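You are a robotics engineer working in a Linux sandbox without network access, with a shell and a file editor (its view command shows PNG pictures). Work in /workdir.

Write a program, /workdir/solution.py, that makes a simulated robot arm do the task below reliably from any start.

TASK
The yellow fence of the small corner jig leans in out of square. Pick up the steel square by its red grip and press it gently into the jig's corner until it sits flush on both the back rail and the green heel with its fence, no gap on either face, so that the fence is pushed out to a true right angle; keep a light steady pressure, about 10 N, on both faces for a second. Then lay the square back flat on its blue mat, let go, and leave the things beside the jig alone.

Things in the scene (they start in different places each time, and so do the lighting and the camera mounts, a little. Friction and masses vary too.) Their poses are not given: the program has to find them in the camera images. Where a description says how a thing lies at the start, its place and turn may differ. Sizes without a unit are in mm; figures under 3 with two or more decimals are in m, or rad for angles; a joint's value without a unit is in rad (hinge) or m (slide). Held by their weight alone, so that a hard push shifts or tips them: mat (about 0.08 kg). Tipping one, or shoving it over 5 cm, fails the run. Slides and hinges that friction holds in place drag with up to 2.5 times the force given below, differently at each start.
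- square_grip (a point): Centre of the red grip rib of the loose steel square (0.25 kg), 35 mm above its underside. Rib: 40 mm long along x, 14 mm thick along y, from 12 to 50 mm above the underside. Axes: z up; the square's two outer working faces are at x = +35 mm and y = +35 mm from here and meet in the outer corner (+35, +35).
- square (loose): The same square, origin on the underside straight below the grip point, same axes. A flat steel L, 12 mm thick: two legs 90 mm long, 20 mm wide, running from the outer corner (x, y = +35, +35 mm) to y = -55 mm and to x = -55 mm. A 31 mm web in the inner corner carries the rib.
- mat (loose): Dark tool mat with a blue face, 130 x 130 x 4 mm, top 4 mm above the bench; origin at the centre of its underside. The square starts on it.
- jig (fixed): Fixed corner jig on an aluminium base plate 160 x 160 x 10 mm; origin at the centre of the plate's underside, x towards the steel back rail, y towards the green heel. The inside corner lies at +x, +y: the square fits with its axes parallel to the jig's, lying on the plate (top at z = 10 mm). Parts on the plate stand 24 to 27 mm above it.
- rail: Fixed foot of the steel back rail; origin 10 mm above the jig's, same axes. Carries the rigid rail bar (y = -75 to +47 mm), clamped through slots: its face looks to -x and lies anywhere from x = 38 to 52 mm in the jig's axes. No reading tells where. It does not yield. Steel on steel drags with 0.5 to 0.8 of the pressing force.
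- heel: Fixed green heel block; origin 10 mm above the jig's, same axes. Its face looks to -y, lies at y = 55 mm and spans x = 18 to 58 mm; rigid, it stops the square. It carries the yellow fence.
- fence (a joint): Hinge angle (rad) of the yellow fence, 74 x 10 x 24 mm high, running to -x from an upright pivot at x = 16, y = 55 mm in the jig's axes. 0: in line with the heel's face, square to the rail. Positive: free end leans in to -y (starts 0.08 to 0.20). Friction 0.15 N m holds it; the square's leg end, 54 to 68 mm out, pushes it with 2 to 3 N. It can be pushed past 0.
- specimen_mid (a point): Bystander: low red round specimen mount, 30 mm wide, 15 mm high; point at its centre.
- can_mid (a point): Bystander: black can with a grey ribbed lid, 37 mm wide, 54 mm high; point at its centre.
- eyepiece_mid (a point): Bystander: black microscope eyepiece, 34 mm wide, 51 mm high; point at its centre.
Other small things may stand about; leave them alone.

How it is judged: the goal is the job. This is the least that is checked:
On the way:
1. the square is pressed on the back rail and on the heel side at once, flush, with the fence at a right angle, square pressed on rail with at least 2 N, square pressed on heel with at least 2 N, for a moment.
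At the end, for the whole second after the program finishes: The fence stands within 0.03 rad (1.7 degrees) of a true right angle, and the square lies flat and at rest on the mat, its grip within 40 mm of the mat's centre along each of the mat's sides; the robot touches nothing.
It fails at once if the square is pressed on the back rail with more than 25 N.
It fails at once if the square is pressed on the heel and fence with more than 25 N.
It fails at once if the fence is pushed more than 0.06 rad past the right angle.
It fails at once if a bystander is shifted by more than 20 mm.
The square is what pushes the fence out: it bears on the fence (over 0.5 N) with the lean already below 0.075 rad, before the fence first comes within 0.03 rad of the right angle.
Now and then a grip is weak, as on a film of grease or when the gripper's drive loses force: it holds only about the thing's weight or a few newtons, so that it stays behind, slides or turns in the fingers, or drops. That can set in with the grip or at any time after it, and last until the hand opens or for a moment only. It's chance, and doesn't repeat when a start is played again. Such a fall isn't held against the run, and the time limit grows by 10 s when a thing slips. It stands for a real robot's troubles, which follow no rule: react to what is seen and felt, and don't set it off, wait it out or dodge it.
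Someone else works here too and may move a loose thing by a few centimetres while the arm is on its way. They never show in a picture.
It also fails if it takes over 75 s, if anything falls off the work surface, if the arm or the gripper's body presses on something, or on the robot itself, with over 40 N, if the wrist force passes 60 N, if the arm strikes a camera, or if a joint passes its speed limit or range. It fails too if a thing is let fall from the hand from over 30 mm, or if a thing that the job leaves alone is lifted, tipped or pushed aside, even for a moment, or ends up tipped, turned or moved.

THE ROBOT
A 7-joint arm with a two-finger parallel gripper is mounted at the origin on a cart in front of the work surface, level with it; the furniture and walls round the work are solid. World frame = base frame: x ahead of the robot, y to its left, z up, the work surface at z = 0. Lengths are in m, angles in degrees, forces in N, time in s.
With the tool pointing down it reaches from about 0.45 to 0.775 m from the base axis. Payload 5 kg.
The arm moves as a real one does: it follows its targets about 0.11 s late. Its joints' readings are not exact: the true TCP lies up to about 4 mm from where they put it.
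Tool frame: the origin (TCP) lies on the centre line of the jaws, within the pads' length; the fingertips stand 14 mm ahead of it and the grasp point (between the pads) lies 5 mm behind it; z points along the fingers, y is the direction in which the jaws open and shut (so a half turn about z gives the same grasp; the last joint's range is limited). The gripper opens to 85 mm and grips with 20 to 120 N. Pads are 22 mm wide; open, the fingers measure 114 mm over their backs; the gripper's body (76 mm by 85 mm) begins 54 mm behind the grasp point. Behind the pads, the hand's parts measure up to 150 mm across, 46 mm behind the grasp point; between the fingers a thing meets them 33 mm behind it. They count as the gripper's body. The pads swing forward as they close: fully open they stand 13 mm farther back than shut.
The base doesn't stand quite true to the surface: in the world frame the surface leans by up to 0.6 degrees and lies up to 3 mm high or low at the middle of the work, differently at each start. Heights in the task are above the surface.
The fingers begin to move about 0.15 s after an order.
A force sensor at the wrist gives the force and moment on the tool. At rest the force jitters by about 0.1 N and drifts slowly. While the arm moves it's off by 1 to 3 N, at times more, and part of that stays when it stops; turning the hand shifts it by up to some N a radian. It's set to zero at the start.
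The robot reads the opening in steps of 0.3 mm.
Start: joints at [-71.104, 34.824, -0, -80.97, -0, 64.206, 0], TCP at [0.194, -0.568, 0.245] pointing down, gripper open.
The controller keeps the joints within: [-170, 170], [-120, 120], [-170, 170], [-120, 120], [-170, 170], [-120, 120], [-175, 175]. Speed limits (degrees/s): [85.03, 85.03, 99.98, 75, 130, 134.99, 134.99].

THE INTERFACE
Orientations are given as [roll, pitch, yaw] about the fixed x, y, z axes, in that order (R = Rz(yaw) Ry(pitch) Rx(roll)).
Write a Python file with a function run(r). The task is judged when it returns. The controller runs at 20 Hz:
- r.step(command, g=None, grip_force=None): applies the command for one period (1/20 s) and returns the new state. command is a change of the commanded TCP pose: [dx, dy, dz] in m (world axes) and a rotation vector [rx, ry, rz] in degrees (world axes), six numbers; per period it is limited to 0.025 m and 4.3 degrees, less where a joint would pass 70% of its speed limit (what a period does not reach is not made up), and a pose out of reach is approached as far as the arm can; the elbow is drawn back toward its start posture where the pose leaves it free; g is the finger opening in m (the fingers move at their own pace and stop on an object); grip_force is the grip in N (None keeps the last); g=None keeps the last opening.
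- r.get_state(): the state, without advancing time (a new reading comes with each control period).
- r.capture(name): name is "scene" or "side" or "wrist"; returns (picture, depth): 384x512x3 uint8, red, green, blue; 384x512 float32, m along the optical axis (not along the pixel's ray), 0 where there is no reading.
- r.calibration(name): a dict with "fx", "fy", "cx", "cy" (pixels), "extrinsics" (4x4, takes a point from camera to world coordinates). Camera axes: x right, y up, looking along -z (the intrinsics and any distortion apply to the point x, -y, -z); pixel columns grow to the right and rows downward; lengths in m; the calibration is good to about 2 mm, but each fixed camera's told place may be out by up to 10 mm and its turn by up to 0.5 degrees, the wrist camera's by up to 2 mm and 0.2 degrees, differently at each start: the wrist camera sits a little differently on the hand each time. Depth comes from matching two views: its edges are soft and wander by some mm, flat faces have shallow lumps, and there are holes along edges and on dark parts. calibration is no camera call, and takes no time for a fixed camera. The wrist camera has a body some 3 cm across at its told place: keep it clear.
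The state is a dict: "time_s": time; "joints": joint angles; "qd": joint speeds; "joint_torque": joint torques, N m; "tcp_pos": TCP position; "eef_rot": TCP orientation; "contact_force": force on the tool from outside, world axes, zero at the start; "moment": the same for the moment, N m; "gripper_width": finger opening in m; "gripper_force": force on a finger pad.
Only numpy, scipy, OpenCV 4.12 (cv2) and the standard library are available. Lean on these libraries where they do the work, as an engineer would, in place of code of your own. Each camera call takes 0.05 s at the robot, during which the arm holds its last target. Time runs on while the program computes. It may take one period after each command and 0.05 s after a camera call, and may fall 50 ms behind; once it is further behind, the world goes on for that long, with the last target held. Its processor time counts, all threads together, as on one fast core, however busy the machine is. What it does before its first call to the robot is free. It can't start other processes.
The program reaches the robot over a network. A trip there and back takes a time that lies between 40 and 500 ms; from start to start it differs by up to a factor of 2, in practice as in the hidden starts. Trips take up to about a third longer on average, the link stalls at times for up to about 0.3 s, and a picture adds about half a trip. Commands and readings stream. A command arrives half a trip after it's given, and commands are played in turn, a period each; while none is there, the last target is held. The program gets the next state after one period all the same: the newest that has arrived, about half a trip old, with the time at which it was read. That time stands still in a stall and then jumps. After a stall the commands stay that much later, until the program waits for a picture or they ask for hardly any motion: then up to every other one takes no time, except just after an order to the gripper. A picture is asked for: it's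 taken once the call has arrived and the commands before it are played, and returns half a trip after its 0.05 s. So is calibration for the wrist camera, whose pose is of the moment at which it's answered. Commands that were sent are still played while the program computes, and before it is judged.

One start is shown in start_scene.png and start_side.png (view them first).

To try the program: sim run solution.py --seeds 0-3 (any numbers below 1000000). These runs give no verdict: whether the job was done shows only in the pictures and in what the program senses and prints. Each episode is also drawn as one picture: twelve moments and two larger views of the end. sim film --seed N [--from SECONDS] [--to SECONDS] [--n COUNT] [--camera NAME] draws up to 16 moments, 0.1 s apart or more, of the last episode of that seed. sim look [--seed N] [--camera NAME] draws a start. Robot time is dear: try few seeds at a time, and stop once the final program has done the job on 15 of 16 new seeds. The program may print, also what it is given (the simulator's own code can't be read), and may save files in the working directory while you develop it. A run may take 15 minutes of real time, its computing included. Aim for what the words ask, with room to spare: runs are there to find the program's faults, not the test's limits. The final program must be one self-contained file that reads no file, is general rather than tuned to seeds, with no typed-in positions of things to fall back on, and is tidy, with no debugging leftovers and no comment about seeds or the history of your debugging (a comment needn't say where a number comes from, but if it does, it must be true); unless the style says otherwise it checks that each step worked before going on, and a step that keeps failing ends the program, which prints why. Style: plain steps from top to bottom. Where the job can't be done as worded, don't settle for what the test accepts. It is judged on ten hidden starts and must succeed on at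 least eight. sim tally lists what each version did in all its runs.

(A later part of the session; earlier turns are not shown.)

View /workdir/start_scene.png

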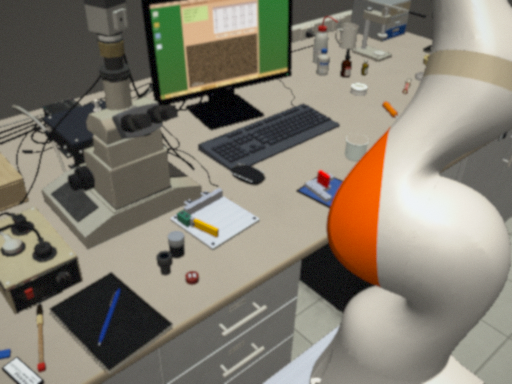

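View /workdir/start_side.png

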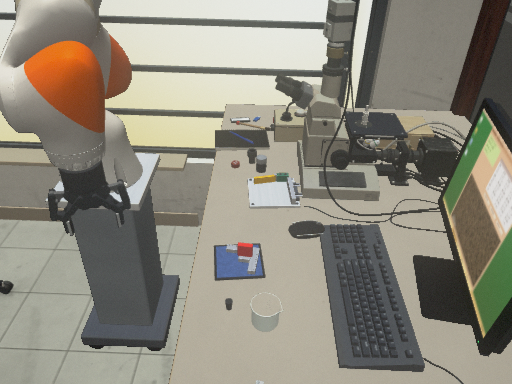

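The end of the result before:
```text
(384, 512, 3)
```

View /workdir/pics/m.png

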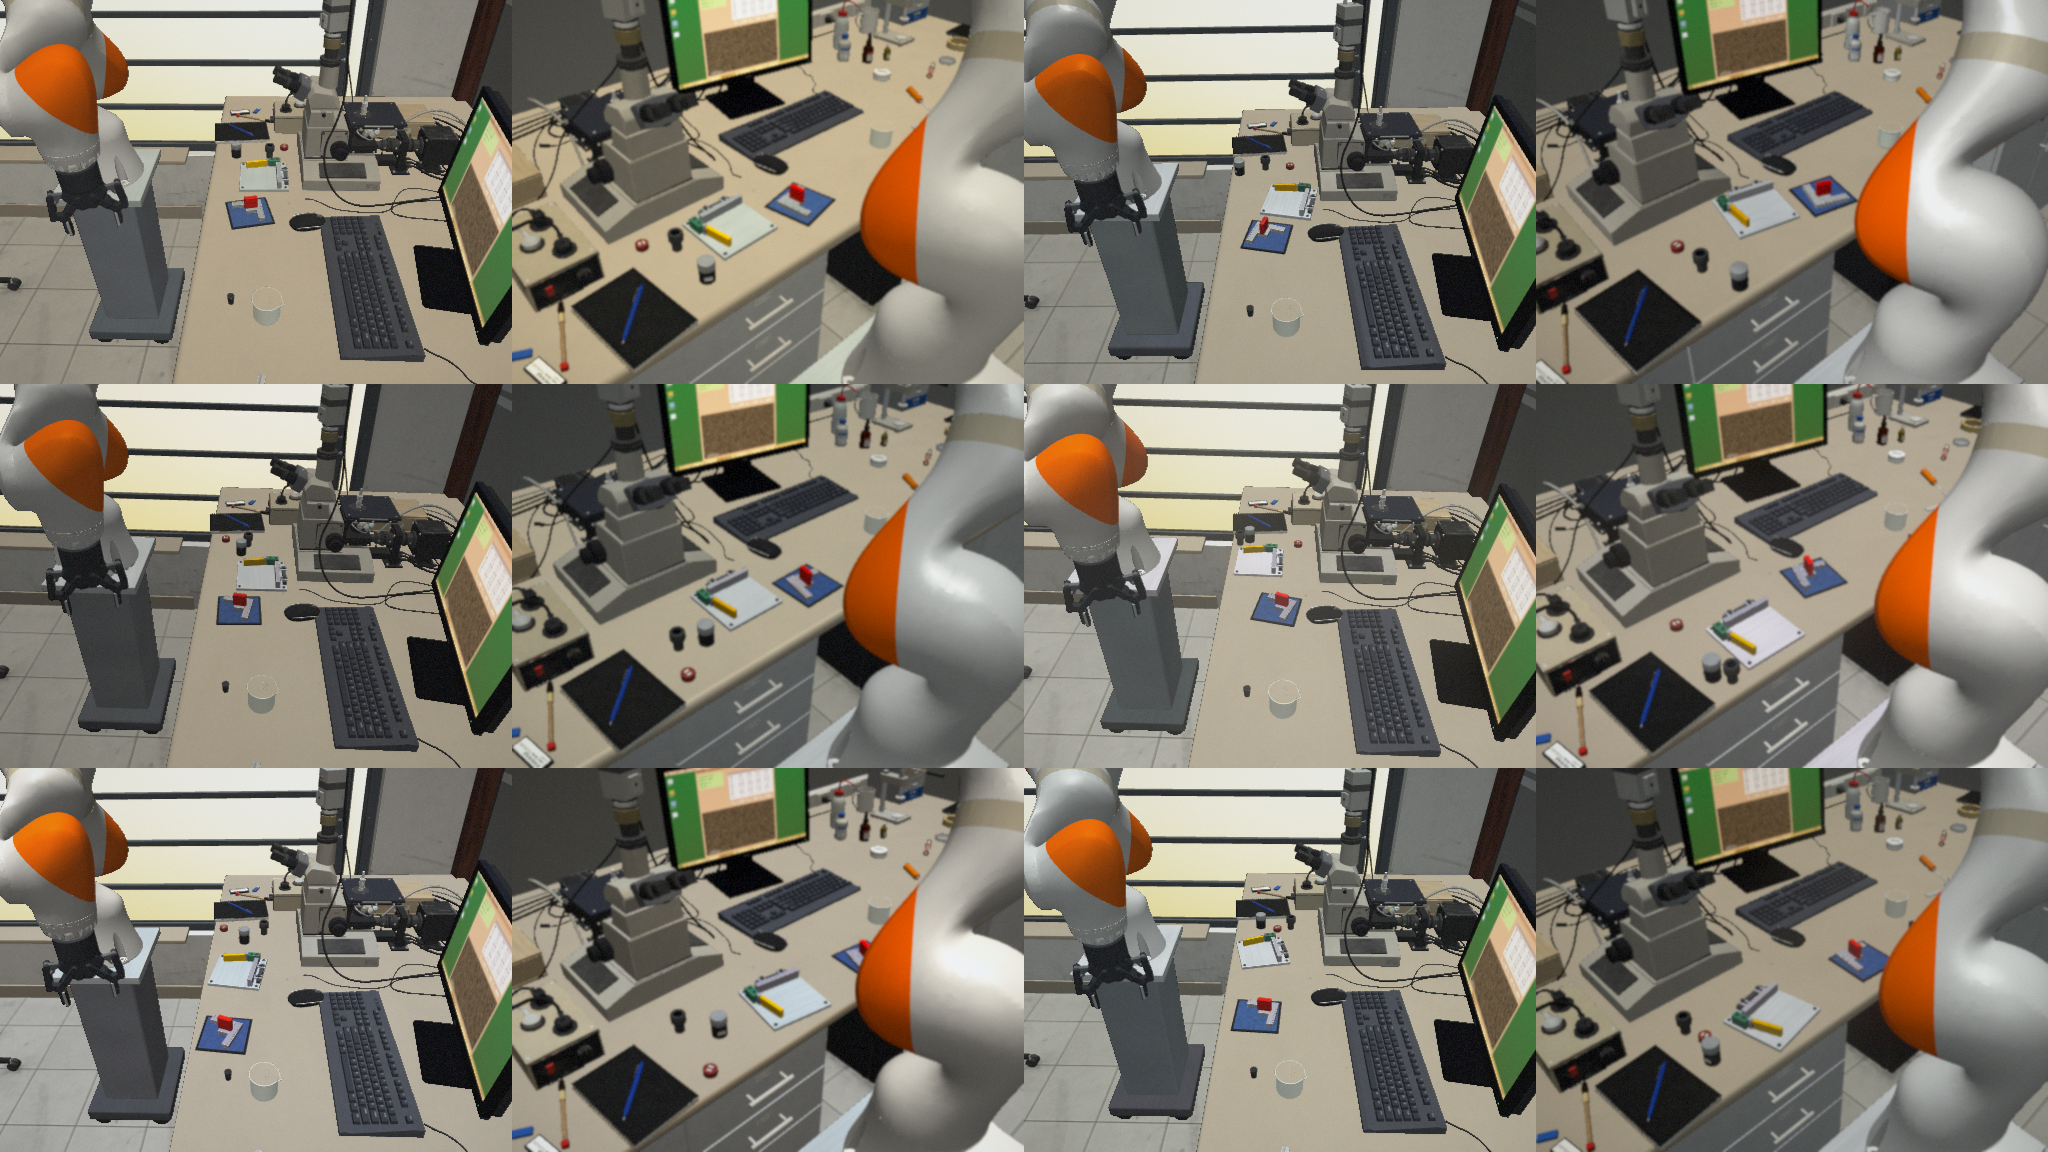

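```bash
cd /workdir; mkdir -p d; cat > p0.py <<'E'
import numpy as np, pickle, time
def run(r):
    print(r.get_state())
    out={}
    for c in ('side','scene','wrist'):
        out[c]=(r.capture(c),r.calibration(c)); print(c,out[c][1], r.get_state()['time_s'])
    for i in range(10):
        s=r.step([0]*6); print(s['time_s'],s['contact_force'],s['moment'])
    pickle.dump(out,open('d/p0.pkl','wb'))
E
sim run p0.py --seeds 1; ls d
```

```text
seed 1: ran (2.35 s)
  peaks (forces smoothed over 0.04 s; joint_speed as a share of its limit): {'wrist_N': 0.03, 'joint_speed': 0.0}
  printed:
    {'time_s': 0.0, 'joints': array([-7.11036945e+01,  3.48253365e+01,  3.87376222e-04, -8.09717894e+01,
            5.84671625e-04,  6.42067046e+01, -8.70188402e-04]), 'qd': array([-0.04236635,  0.00752399,  0.04958871,  0.02861431,  0.03034643,
            0.00172356,  0.02134998]), 'joint_torque': array([ 4.53126345e-01, -5.82615754e+01, -1.76026607e-01,  2.39503441e+01,
           -5.91514154e-01,  1.38423886e-02,  2.82978499e-02]), 'tcp_pos': array([ 0.19430997, -0.56763267,  0.24530226]), 'eef_rot': array([-1.79999252e+02,  3.83043088e-03, -7.11027607e+01]), 'contact_force': array([0., 0., 0.]), 'moment': array([ 0.00202768, -0.00463924,  0.00137257]), 'gripper_force': 0.0, 'gripper_width': 0.08552599999999999}
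    side {'fx': 427.5762494258117, 'fy': 427.5762494258117, 'cx': 251.42000563034608, 'cy': 190.58392249700572, 'extrinsics': array([[ 9.99507122e-01,  8.49238373e-04,  3.13813886e-02,
             5.50020270e-01],
           [ 2.47239852e-02,  5.94709172e-01, -8.03560654e-01,
            -1.22553312e+00],
           [-1.93452142e-02,  8.03940470e-01,  5.94395057e-01,
             8.21614486e-01],
           [ 0.00000000e+00,  0.00000000e+00,  0.00000000e+00,
             1.00000000e+00]])} 0.1167
    scene {'fx': 517.6610527373306, 'fy': 517.6610527373306, 'cx': 252.42751498746546, 'cy': 194.36059948647585, 'extrinsics': array([[-6.56188809e-01,  4.54352359e-01, -6.02478365e-01,
            -2.08079544e-01],
           [-7.54596530e-01, -3.95701725e-01,  5.23454126e-01,
             5.20018503e-01],
           [-5.69111335e-04,  7.98112823e-01,  6.02507757e-01,
             7.91419609e-01],
           [ 0.00000000e+00,  0.00000000e+00,  0.00000000e+00,
             1.00000000e+00]])} 0.25
    wrist {'fx': 264.3087615797007, 'fy': 264.3087615797007, 'cx': 253.7594879868098, 'cy': 195.4462460725222, 'extrinsics': array([[-9.46532238e-01,  3.08213553e-01,  9.52949561e-02,
             2.07885419e-01],
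           [-3.22609178e-01, -9.04110141e-01, -2.80193095e-01,
            -6.42110155e-01],
           [-2.02173129e-04, -2.95954825e-01,  9.55201916e-01,
             3.73119340e-01],
           [ 0.00000000e+00,  0.00000000e+00,  0.00000000e+00,
             1.00000000e+00]])} 0.475
    0.525 [0.08702078 0.01193415 0.01052227] [-0.00126601 -0.00508772 -0.0023452 ]
    0.575 [ 0.02929608 -0.03488192  0.08389719] [-0.00371485 -0.00606969  0.00428516]
    0.625 [ 0.08690966  0.07345242 -0.05716737] [ 0.0022947  -0.0042894   0.00157663]
    0.675 [-0.09694659  0.01525641 -0.03819114] [ 0.00063293  0.00104235 -0.00135992]
    0.7167 [-0.01262469 -0.01383862  0.02975705] [ 0.00048411 -0.00178283  0.0040182 ]
    0.7583 [-0.12478521  0.06531812 -0.01195   ] [-0.00066302 -0.00163013 -0.00339902]
    0.825 [-0.02693624 -0.03883916  0.05599438] [ 0.0035294   0.00539626 -0.00171046]
    0.875 [-0.07270113 -0.03752055 -0.00477985] [0.00399724 0.00492609 0.00058208]
    0.9333 [-0.05412147  0.10897611  0.00157088] [-0.0025771  -0.00027039  0.00664469]
    0.975 [-0.01238035 -0.04640222 -0.0831708 ] [ 0.00128674  0.00064495 -0.00081722]
seed 1 drawn, picture: /workdir/pics/film_1_1.png
1 run
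p0.pkl
```

```bash
cd /workdir; cat > u.py <<'E'
import numpy as np, cv2, pickle
def cloud(depth,cal):
    v,u=np.mgrid[:384,:512]
    p=np.stack([(u-cal['cx'])/cal['fx']*depth,-(v-cal['cy'])/cal['fy']*depth,-depth],-1)
    E=cal['extrinsics']; return p@E[:3,:3].T+E[:3,3]
E
python3 -c "
from u import *
o=pickle.load(open('d/p0.pkl','rb'))
W=700;top=np.zeros((1200,W,3),np.uint8);H=np.zeros((1200,W))
for c in ('scene','side'):
  (im,d),cal=o[c];P=cloud(d,cal);m=d>0
  for p,col in zip(P[m],im[m]):
    i,j=int((0.6-p[1])*1000),int((p[0]-0.35)*1000)
    if 0<=i<1200 and 0<=j<W and p[2]>-0.05: cv2.circle(top,(j,i),1,col[::-1].tolist(),-1);H[i-1:i+2,j-1:j+2]=np.maximum(H[i-1:i+2,j-1:j+2],p[2]+.01)
cv2.imwrite('pics/m.png',np.hstack([top,cv2.applyColorMap(np.clip(H*600,0,255).astype(np.uint8),cv2.COLORMAP_TURBO)]))
cv2.imwrite('pics/w.png',o['wrist'][0][0][...,::-1])
"
```

View /workdir/pics/m.png

View /workdir/pics/w.png

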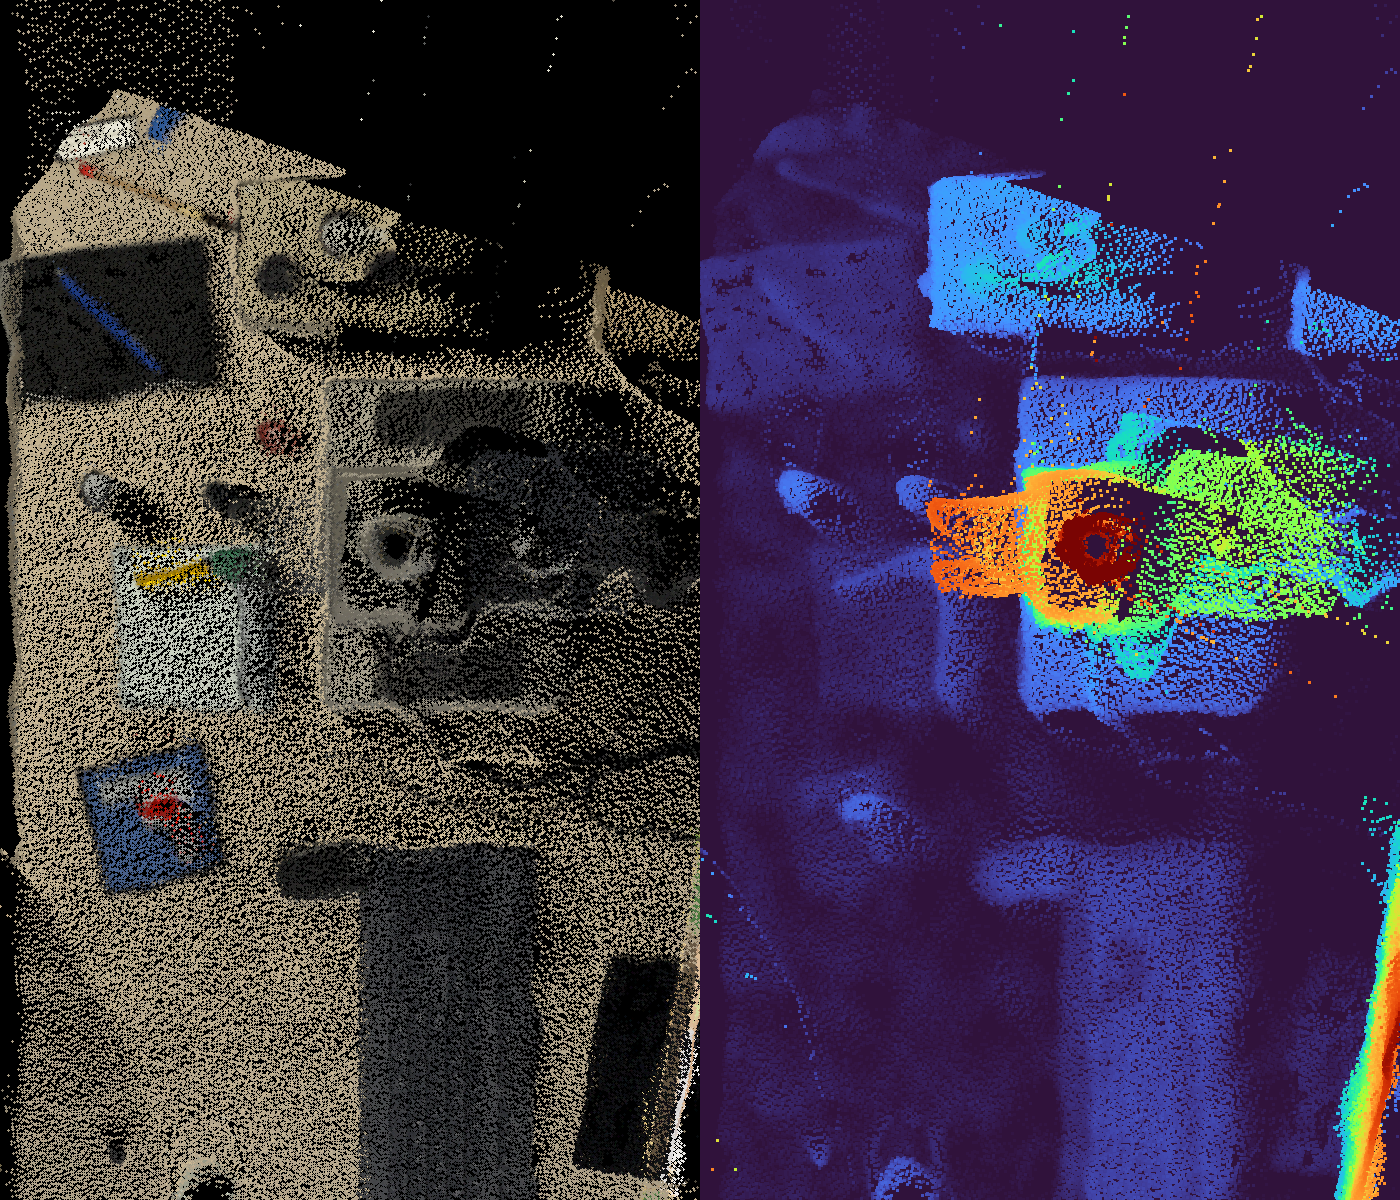

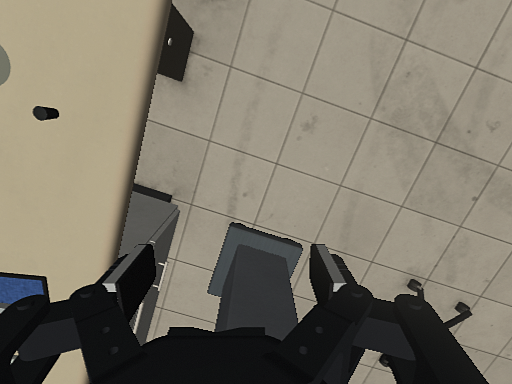

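```bash
cd /workdir; python3 -c "
from u import *
o=pickle.load(open('d/p0.pkl','rb'))
for c in ('scene','side'):
  (im,d),cal=o[c];P=cloud(d,cal)[d>0]
  P=P[(P[:,0]>0.5)&(P[:,0]<0.75)&(abs(P[:,1])<0.25)]
  for z in np.arange(0.06,0.55,0.02):
    Q=P[(P[:,2]>z)&(P[:,2]<z+.02)]
    if len(Q)>5:
      x=np.percentile(Q[:,0],2);R=Q[Q[:,0]<x+.03];print(c,round(z,2),len(Q),x.round(3),np.percentile(R[:,1],[3,97]).round(3))
"
cat > p1.py <<'E'
import numpy as np, pickle, time, cv2
from scipy.spatial.transform import Rotation as Ro
from u import cloud
def run(r):
    s=r.get_state(); P=s['tcp_pos'].copy(); R=Ro.from_euler('xyz',s['eef_rot'],degrees=True)
    def go(p,yaw,T):
        nonlocal P,R
        R1=Ro.from_euler('xyz',[180,0,yaw],degrees=True); rv=(R1*R.inv()).as_rotvec(degrees=True); d=np.array(p)-P
        n=int(T*20); u=np.linspace(0,1,n+1); w=np.diff(u*u*(3-2*u))
        for k in w: r.step(np.r_[d*k,rv*k])
        for k in range(12): s=r.step([0]*6)
        P=np.array(p);R=R1; print(s['time_s'],s['tcp_pos']-P,s['eef_rot'],s['contact_force'],s['moment'])
    out={}
    def snap(n,c='wrist'): out[n]=(r.capture(c),r.calibration(c),r.get_state())
    snap('side','side')
    (im,d),cal,_=out['side']; C=cloud(d,cal); h=cv2.cvtColor(im,cv2.COLOR_RGB2HSV)
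    ok=(d>0)&(C[...,0]>.36)&(C[...,0]<.68)&(C[...,1]>-.55)&(C[...,1]<.2)&(C[...,2]<.07)
    mat=np.median(C[ok&(abs(h[...,0]-112.)<10)&(h[...,1]>90)&(h[...,2]>60)],0)
    fen=np.median(C[ok&(abs(h[...,0]-23.)<6)&(h[...,1]>170)&(h[...,2]>90)],0)
    print(mat,fen)
    go([mat[0]-.04,mat[1],.14],0,2.5); snap('mat')
    go([mat[0]-.01,mat[1],.09],0,1); snap('mat2')
    go([fen[0]-.05,fen[1]-.06,.13],0,2); snap('jig'); snap('scene','scene'); snap('side2','side')
    go([fen[0]-.04,fen[1]-.06,.08],0,1); snap('jig2')
    pickle.dump(out,open('d/p1_%d.pkl'%(mat[0]*1e4),'wb'))
E
sed -i 's/^from u import cloud//' p1.py; sed -n '2,$p' u.py >> p1.py; sim run p1.py --seeds 1-2; ls d
```

```text
scene 0.06 863 0.673 [-0.021  0.149]
scene 0.08 493 0.677 [-0.014  0.131]
scene 0.1 457 0.675 [-0.009  0.131]
scene 0.12 469 0.672 [-0.007  0.13 ]
scene 0.14 557 0.671 [-0.008  0.13 ]
scene 0.16 685 0.676 [-0.005  0.128]
scene 0.18 555 0.681 [-0.001  0.12 ]
scene 0.2 536 0.681 [-0.006  0.123]
scene 0.22 365 0.668 [0.003 0.121]
scene 0.24 269 0.643 [0.014 0.096]
scene 0.26 412 0.626 [0.022 0.1  ]
scene 0.28 775 0.612 [0.02  0.101]
scene 0.3 788 0.582 [0.014 0.099]
scene 0.32 460 0.58 [0.018 0.1  ]
scene 0.34 170 0.713 [0.035 0.076]
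scene 0.36 257 0.711 [0.035 0.077]
scene 0.38 168 0.723 [0.041 0.076]
scene 0.4 139 0.72 [0.039 0.071]
scene 0.42 180 0.72 [0.041 0.073]
scene 0.44 163 0.718 [0.037 0.078]
scene 0.46 276 0.712 [0.032 0.081]
scene 0.48 287 0.708 [0.038 0.08 ]
side 0.06 262 0.677 [-0.039  0.231]
side 0.08 167 0.68 [-0.026  0.199]
side 0.1 150 0.681 [-0.027  0.129]
side 0.12 123 0.681 [-0.026  0.114]
side 0.14 148 0.681 [-0.025  0.134]
side 0.16 173 0.681 [-0.025  0.128]
side 0.18 160 0.682 [-0.02   0.111]
side 0.2 149 0.687 [-0.021  0.103]
side 0.22 123 0.682 [-0.021  0.075]
side 0.24 129 0.667 [-0.001  0.221]
side 0.26 193 0.646 [0.01  0.138]
side 0.28 444 0.633 [0.005 0.169]
side 0.3 360 0.582 [0.011 0.114]
side 0.32 180 0.584 [0.011 0.084]
side 0.34 66 0.726 [0.025 0.063]
side 0.36 76 0.725 [0.026 0.07 ]
side 0.38 47 0.732 [0.034 0.076]
side 0.4 47 0.73 [0.023 0.14 ]
side 0.42 69 0.731 [0.022 0.088]
side 0.44 52 0.73 [0.026 0.072]
side 0.46 75 0.721 [0.023 0.059]
side 0.48 96 0.721 [0.022 0.075]
side 0.5 79 0.726 [0.02  0.074]
side 0.52 93 0.723 [0.017 0.058]
side 0.54 9 0.729 [0.024 0.032]
seed 1: ran (11.63 s)
  peaks (forces smoothed over 0.04 s; joint_speed as a share of its limit): {'wrist_N': 0.78, 'joint_speed': 0.25}
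  printed:
    [ 0.49063529 -0.247147    0.00060333] [0.51911635 0.02674767 0.01196441]
    3.2167 [ 1.54517684e-05 -7.54789808e-06  2.66077185e-05] [ 1.79999565e+02 -4.37985205e-03  1.05954847e-03] [0.60064024 2.05318357 0.02867595] [ 0.01763737 -0.00279912  0.03102136]
    5.0583 [-1.09010889e-05  2.25992511e-05  1.94179272e-05] [-1.79999821e+02 -8.05686115e-04  5.41329429e-04] [0.59932446 2.03509717 0.26180082] [ 0.00766062 -0.00260831  0.03529962]
    7.9 [ 5.74040798e-06 -1.73195292e-05  2.49578594e-05] [ 1.79998281e+02 -6.85520538e-03  3.47172290e-03] [0.53396069 1.94392207 0.00988722] [ 0.00967176 -0.00722137  0.03502193]
    10.075 [-3.16522489e-05  1.72767055e-06  1.17436701e-05] [-1.79999113e+02  1.26491414e-03 -2.80997125e-03] [0.64474486 2.02340906 0.17298381] [ 0.01548576 -0.00659141  0.0360443 ]
seed 2: ran (12.14 s)
  peaks (forces smoothed over 0.04 s; joint_speed as a share of its limit): {'wrist_N': 1.11, 'joint_speed': 0.22}
  printed:
    [ 0.51761031 -0.29338284  0.00683349] [ 0.56194409 -0.04432002  0.02513527]
    3.3333 [-5.72664670e-05 -4.77088403e-05  2.45141344e-05] [ 1.79999622e+02 -2.40436481e-03 -7.64164777e-03] [-0.18278388  0.66774781 -0.07708829] [-0.00624684 -0.00952491 -0.0035605 ]
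    5.2 [-7.10853411e-05 -3.08911064e-05 -1.55290709e-05] [ 1.79999975e+02  1.28501399e-03 -6.10488659e-03] [-0.00605203  0.76933815 -0.09274806] [-0.00551619 -0.00849019 -0.00654307]
    8.2333 [-2.91043843e-05 -1.10973051e-05  1.51757247e-05] [ 1.79999474e+02 -3.05122815e-03 -4.40697479e-03] [-0.10647992  0.65790133 -0.01910898] [-0.00535344 -0.00506174 -0.00414674]
    10.4417 [-3.92910251e-05 -5.08436143e-06  7.84633850e-06] [-1.79997162e+02 -3.61605688e-03 -8.21627712e-03] [0.01696666 0.63451159 0.02902977] [-0.00831744 -0.00612431  0.00024706]
seed 1 drawn, picture: /workdir/pics/film_3_1.png
seed 2 drawn, picture: /workdir/pics/film_3_2.png
2 run
p0.pkl
p1_4906.pkl
p1_5176.pkl
```

```bash
cd /workdir; python3 -c "
from u import *
for k,f in enumerate(('4906','5176')):
  o=pickle.load(open(f'd/p1_{f}.pkl','rb'))
  up=lambda a:cv2.resize(a,None,fx=2,fy=2,interpolation=cv2.INTER_CUBIC)
  I=[up(o[n][0][0][...,::-1]) for n in ('mat','mat2','jig','jig2')]
  cv2.imwrite(f'pics/m{k}.png',np.vstack([np.hstack(I[:2]),np.hstack(I[2:])]))
  Z=[cv2.applyColorMap(np.clip((cloud(o[n][0][1],o[n][1])[...,2]+.01)*3600,0,255).astype(np.uint8),cv2.COLORMAP_TURBO) for n in ('mat','mat2','jig','jig2')]
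  if k==0: cv2.imwrite('pics/z.png',np.vstack([np.hstack(Z[:2]+[o['scene'][0][0][...,::-1]]),np.hstack(Z[2:]+[o['side2'][0][0][...,::-1]])]))
"
```

View /workdir/pics/m0.png

View /workdir/pics/m1.png

View /workdir/pics/z.png

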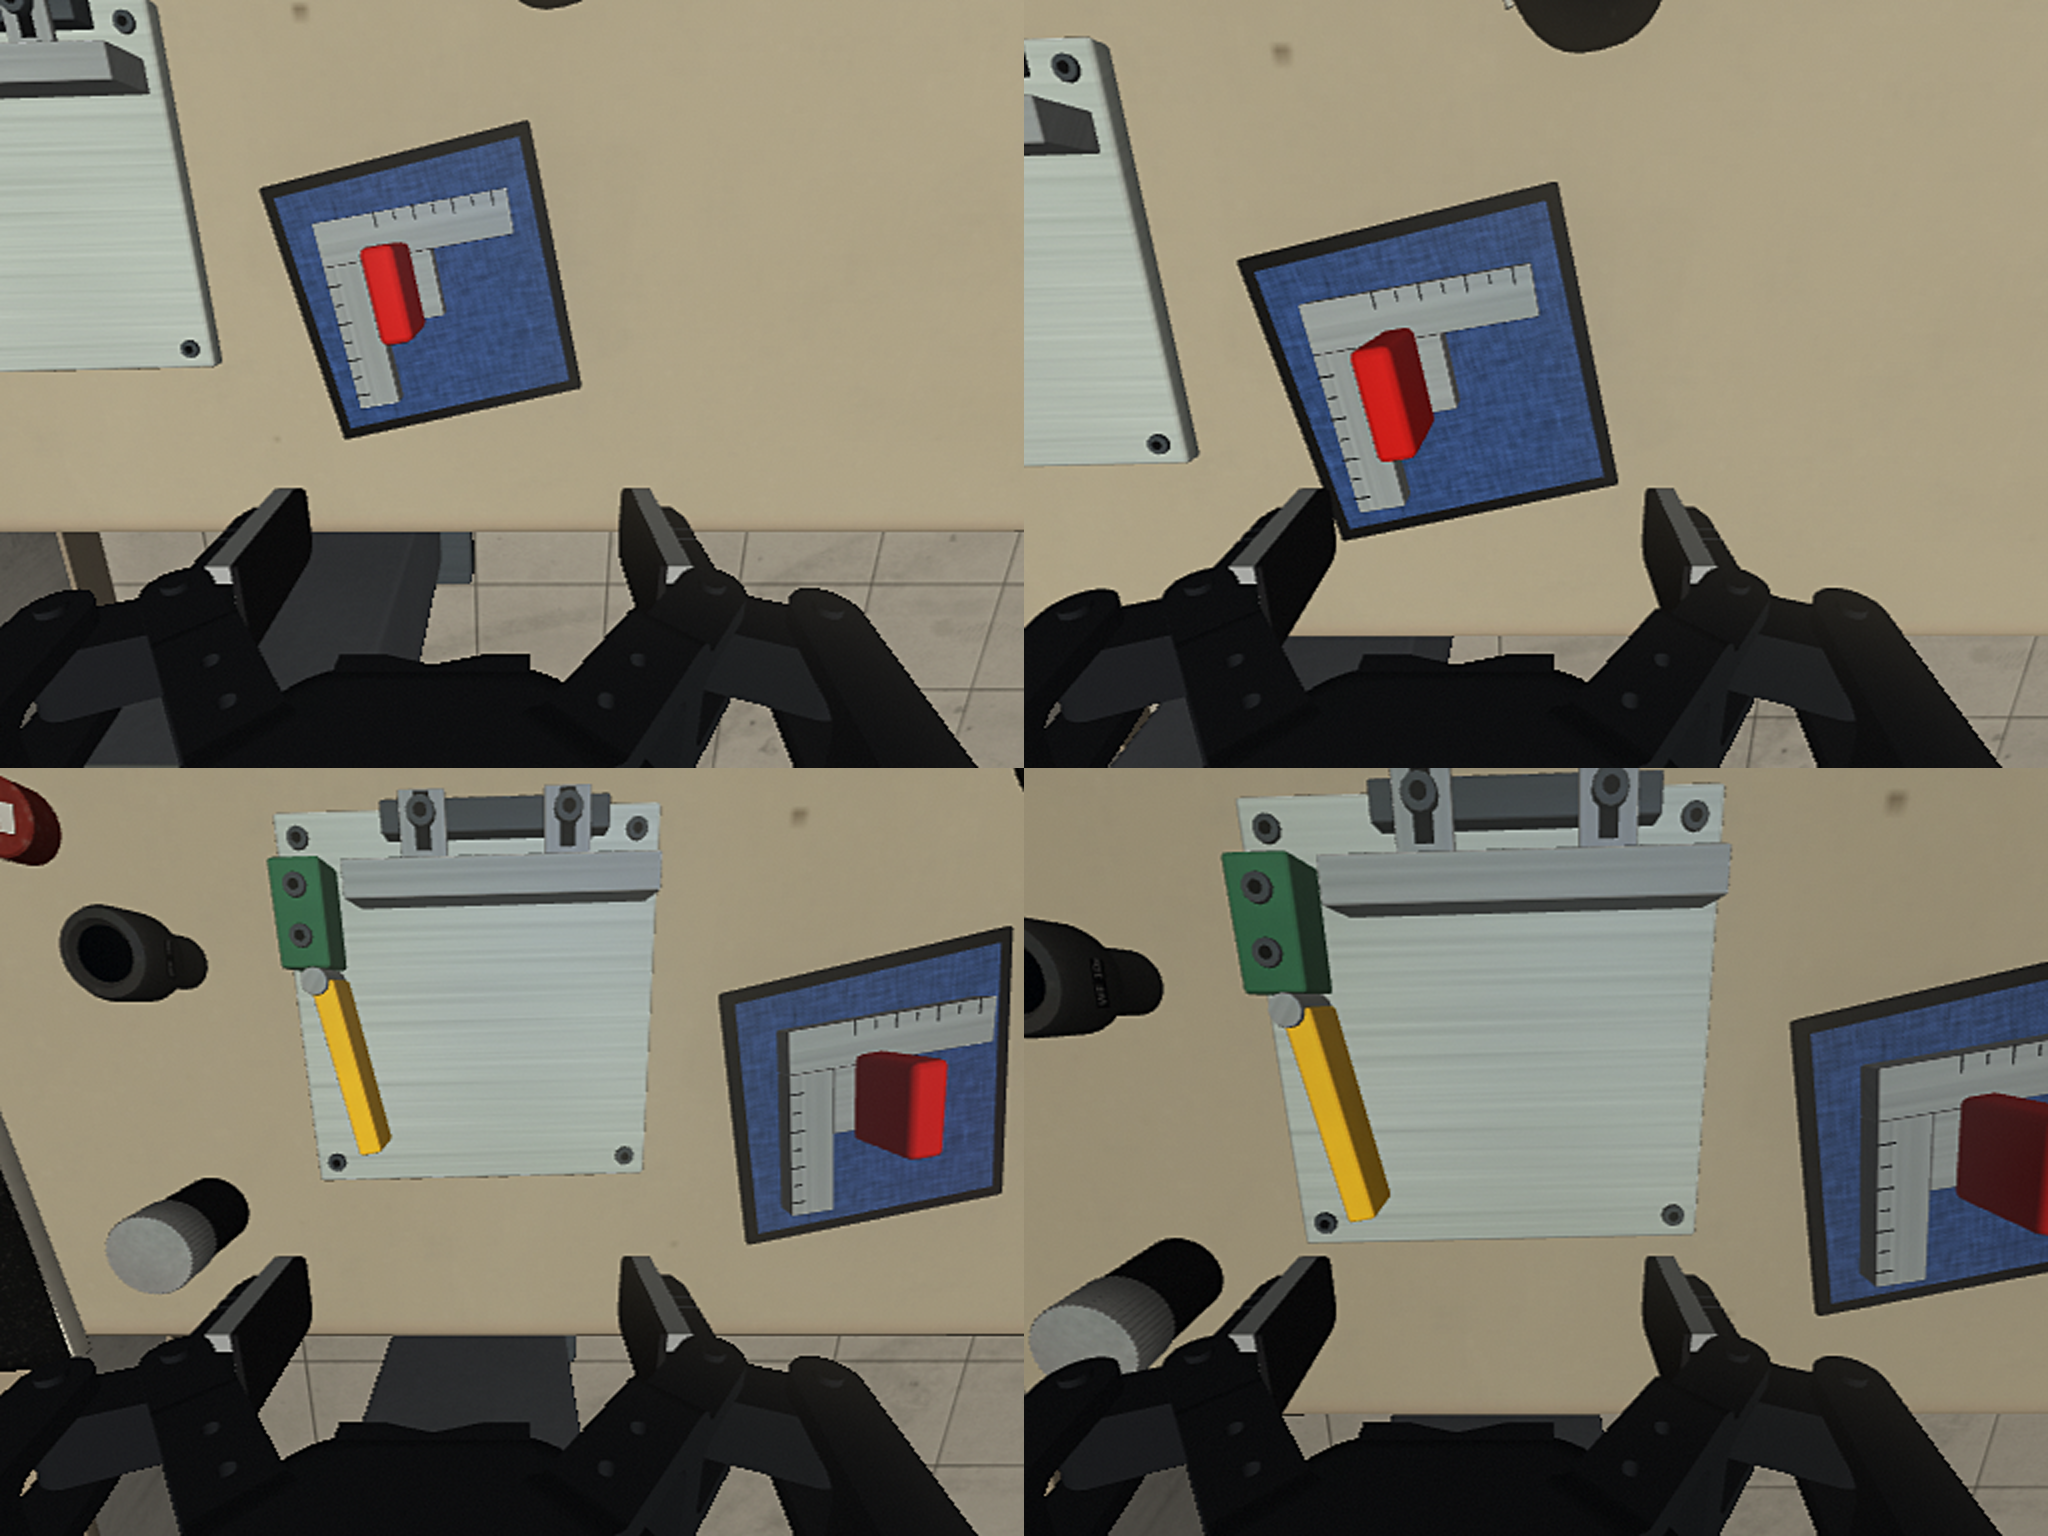

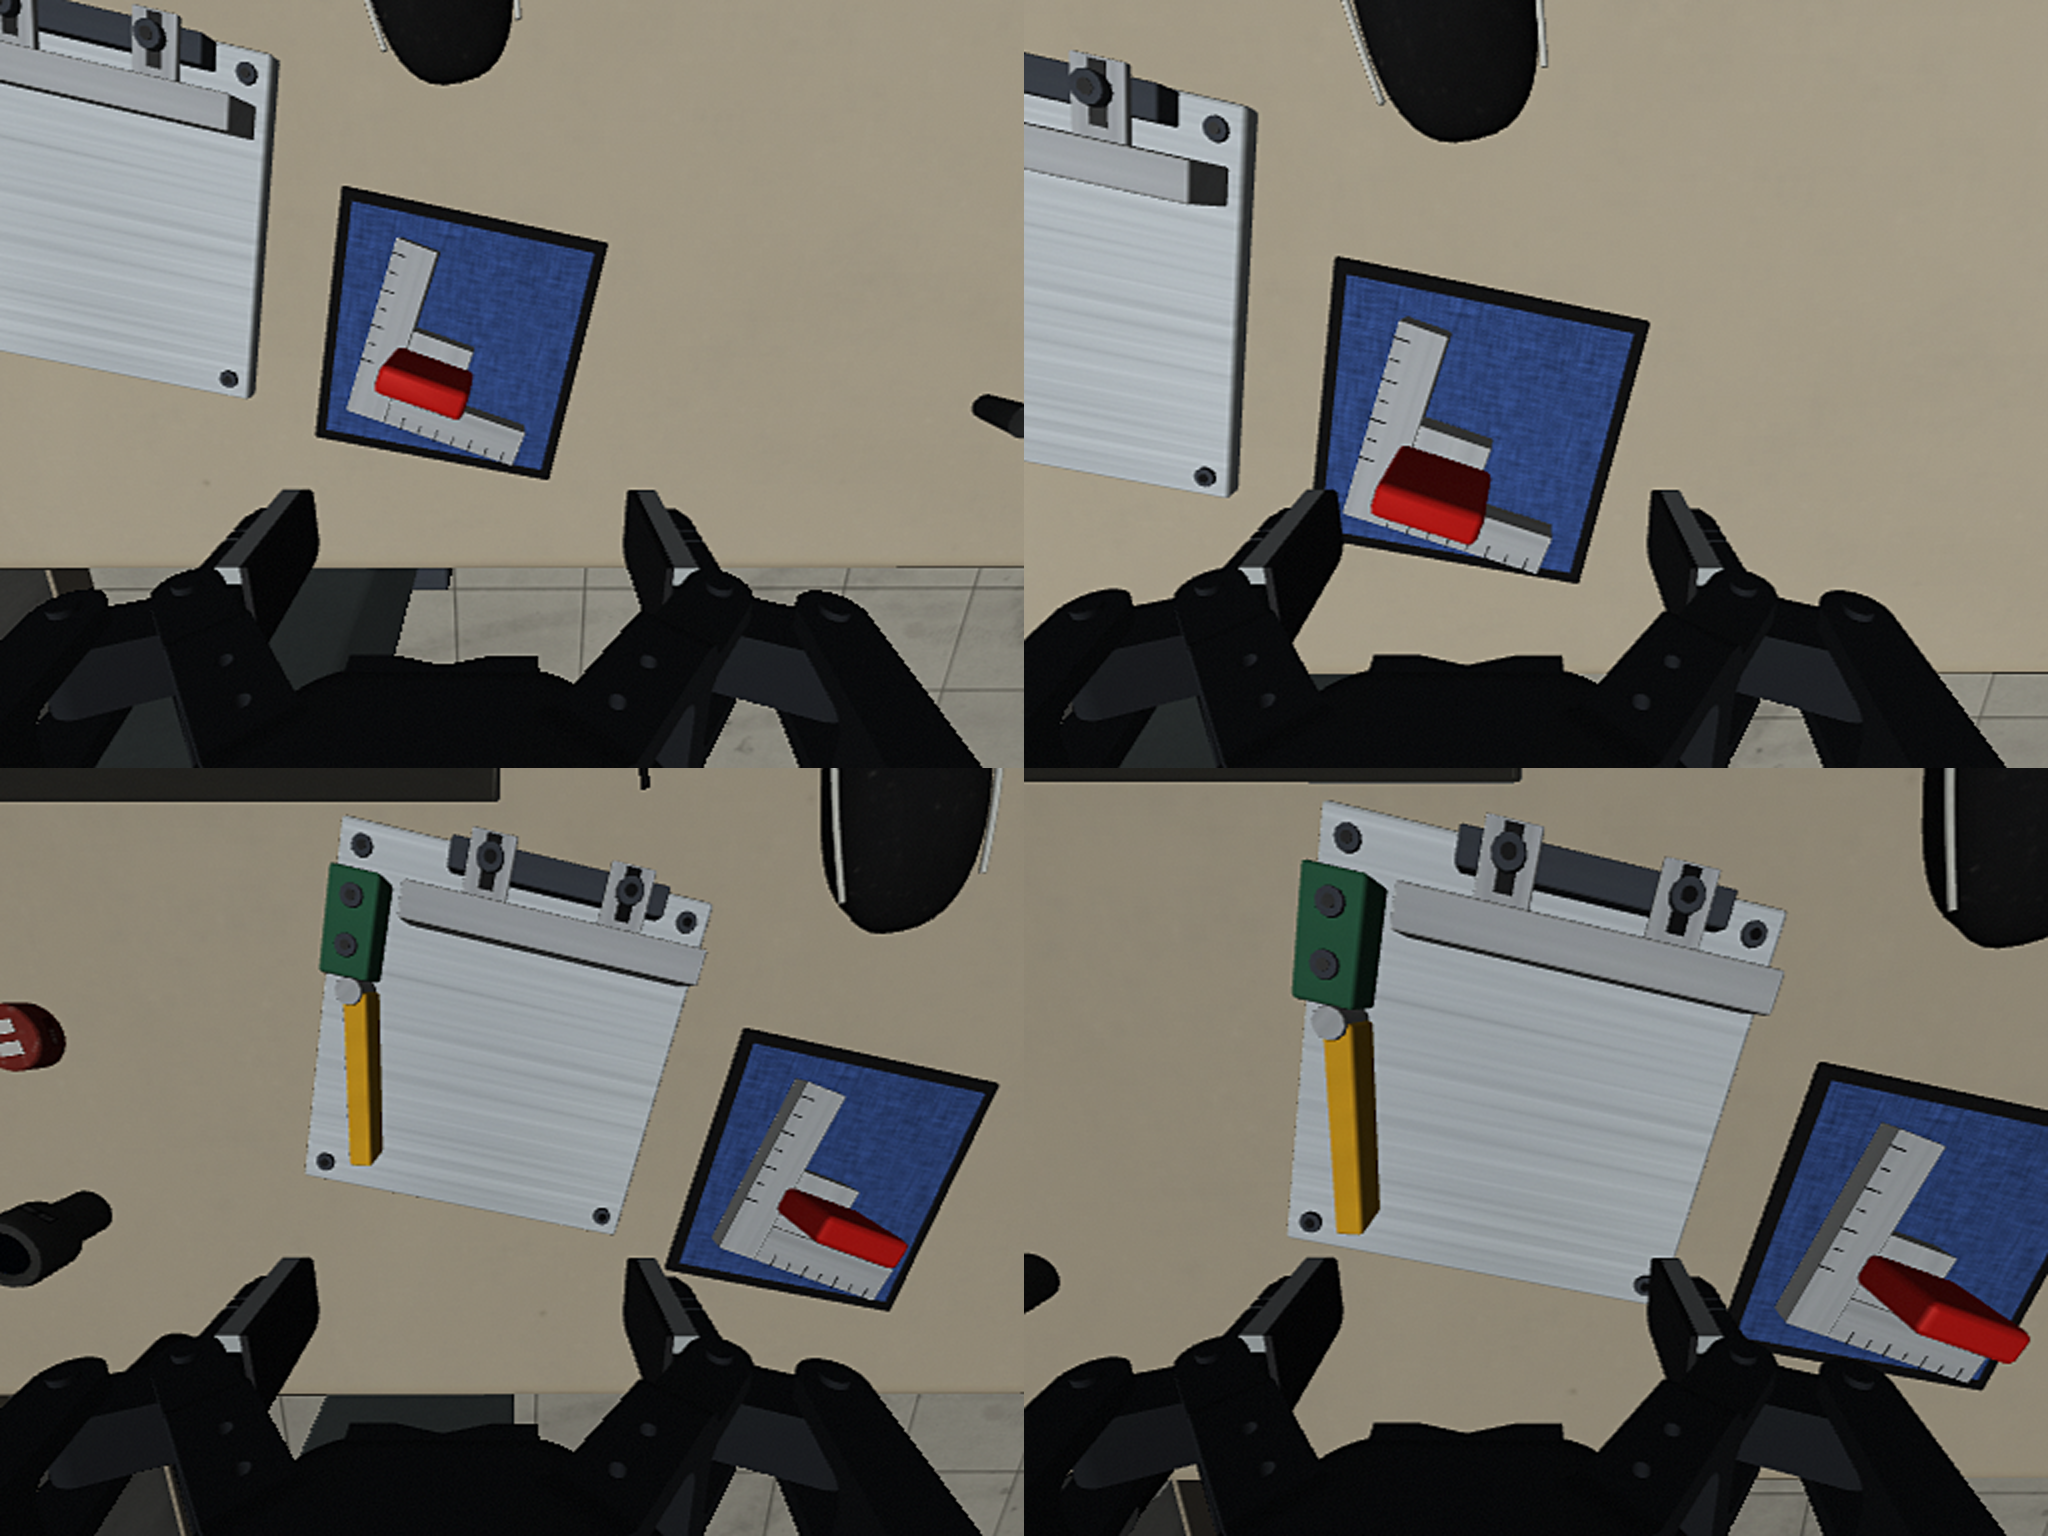

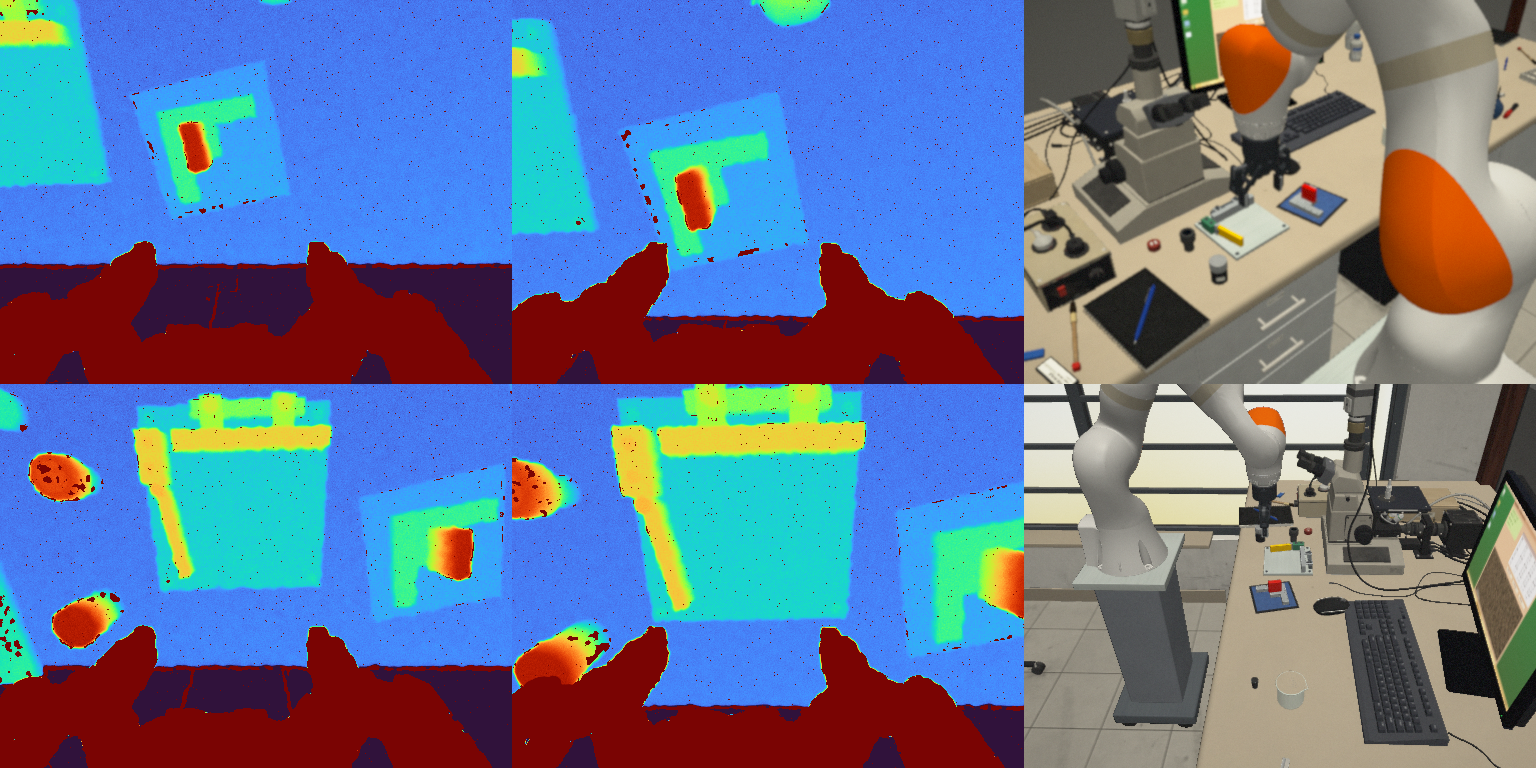

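```bash
cd /workdir; rm pics/look_*; for s in $(seq 10 49); do sim look --seed $s --camera side; done > looks.txt; python3 -c "
import cv2,numpy as np
F=[l.split()[-1] for l in open('looks.txt')]
I=[cv2.resize(cv2.imread(f)[125:310,185:335],None,fx=1.7,fy=1.7,interpolation=cv2.INTER_CUBIC) for f in F]
cv2.imwrite('pics/m.png',np.vstack([np.hstack(I[i:i+8]) for i in range(0,40,8)]))"
```

View /workdir/pics/m.png

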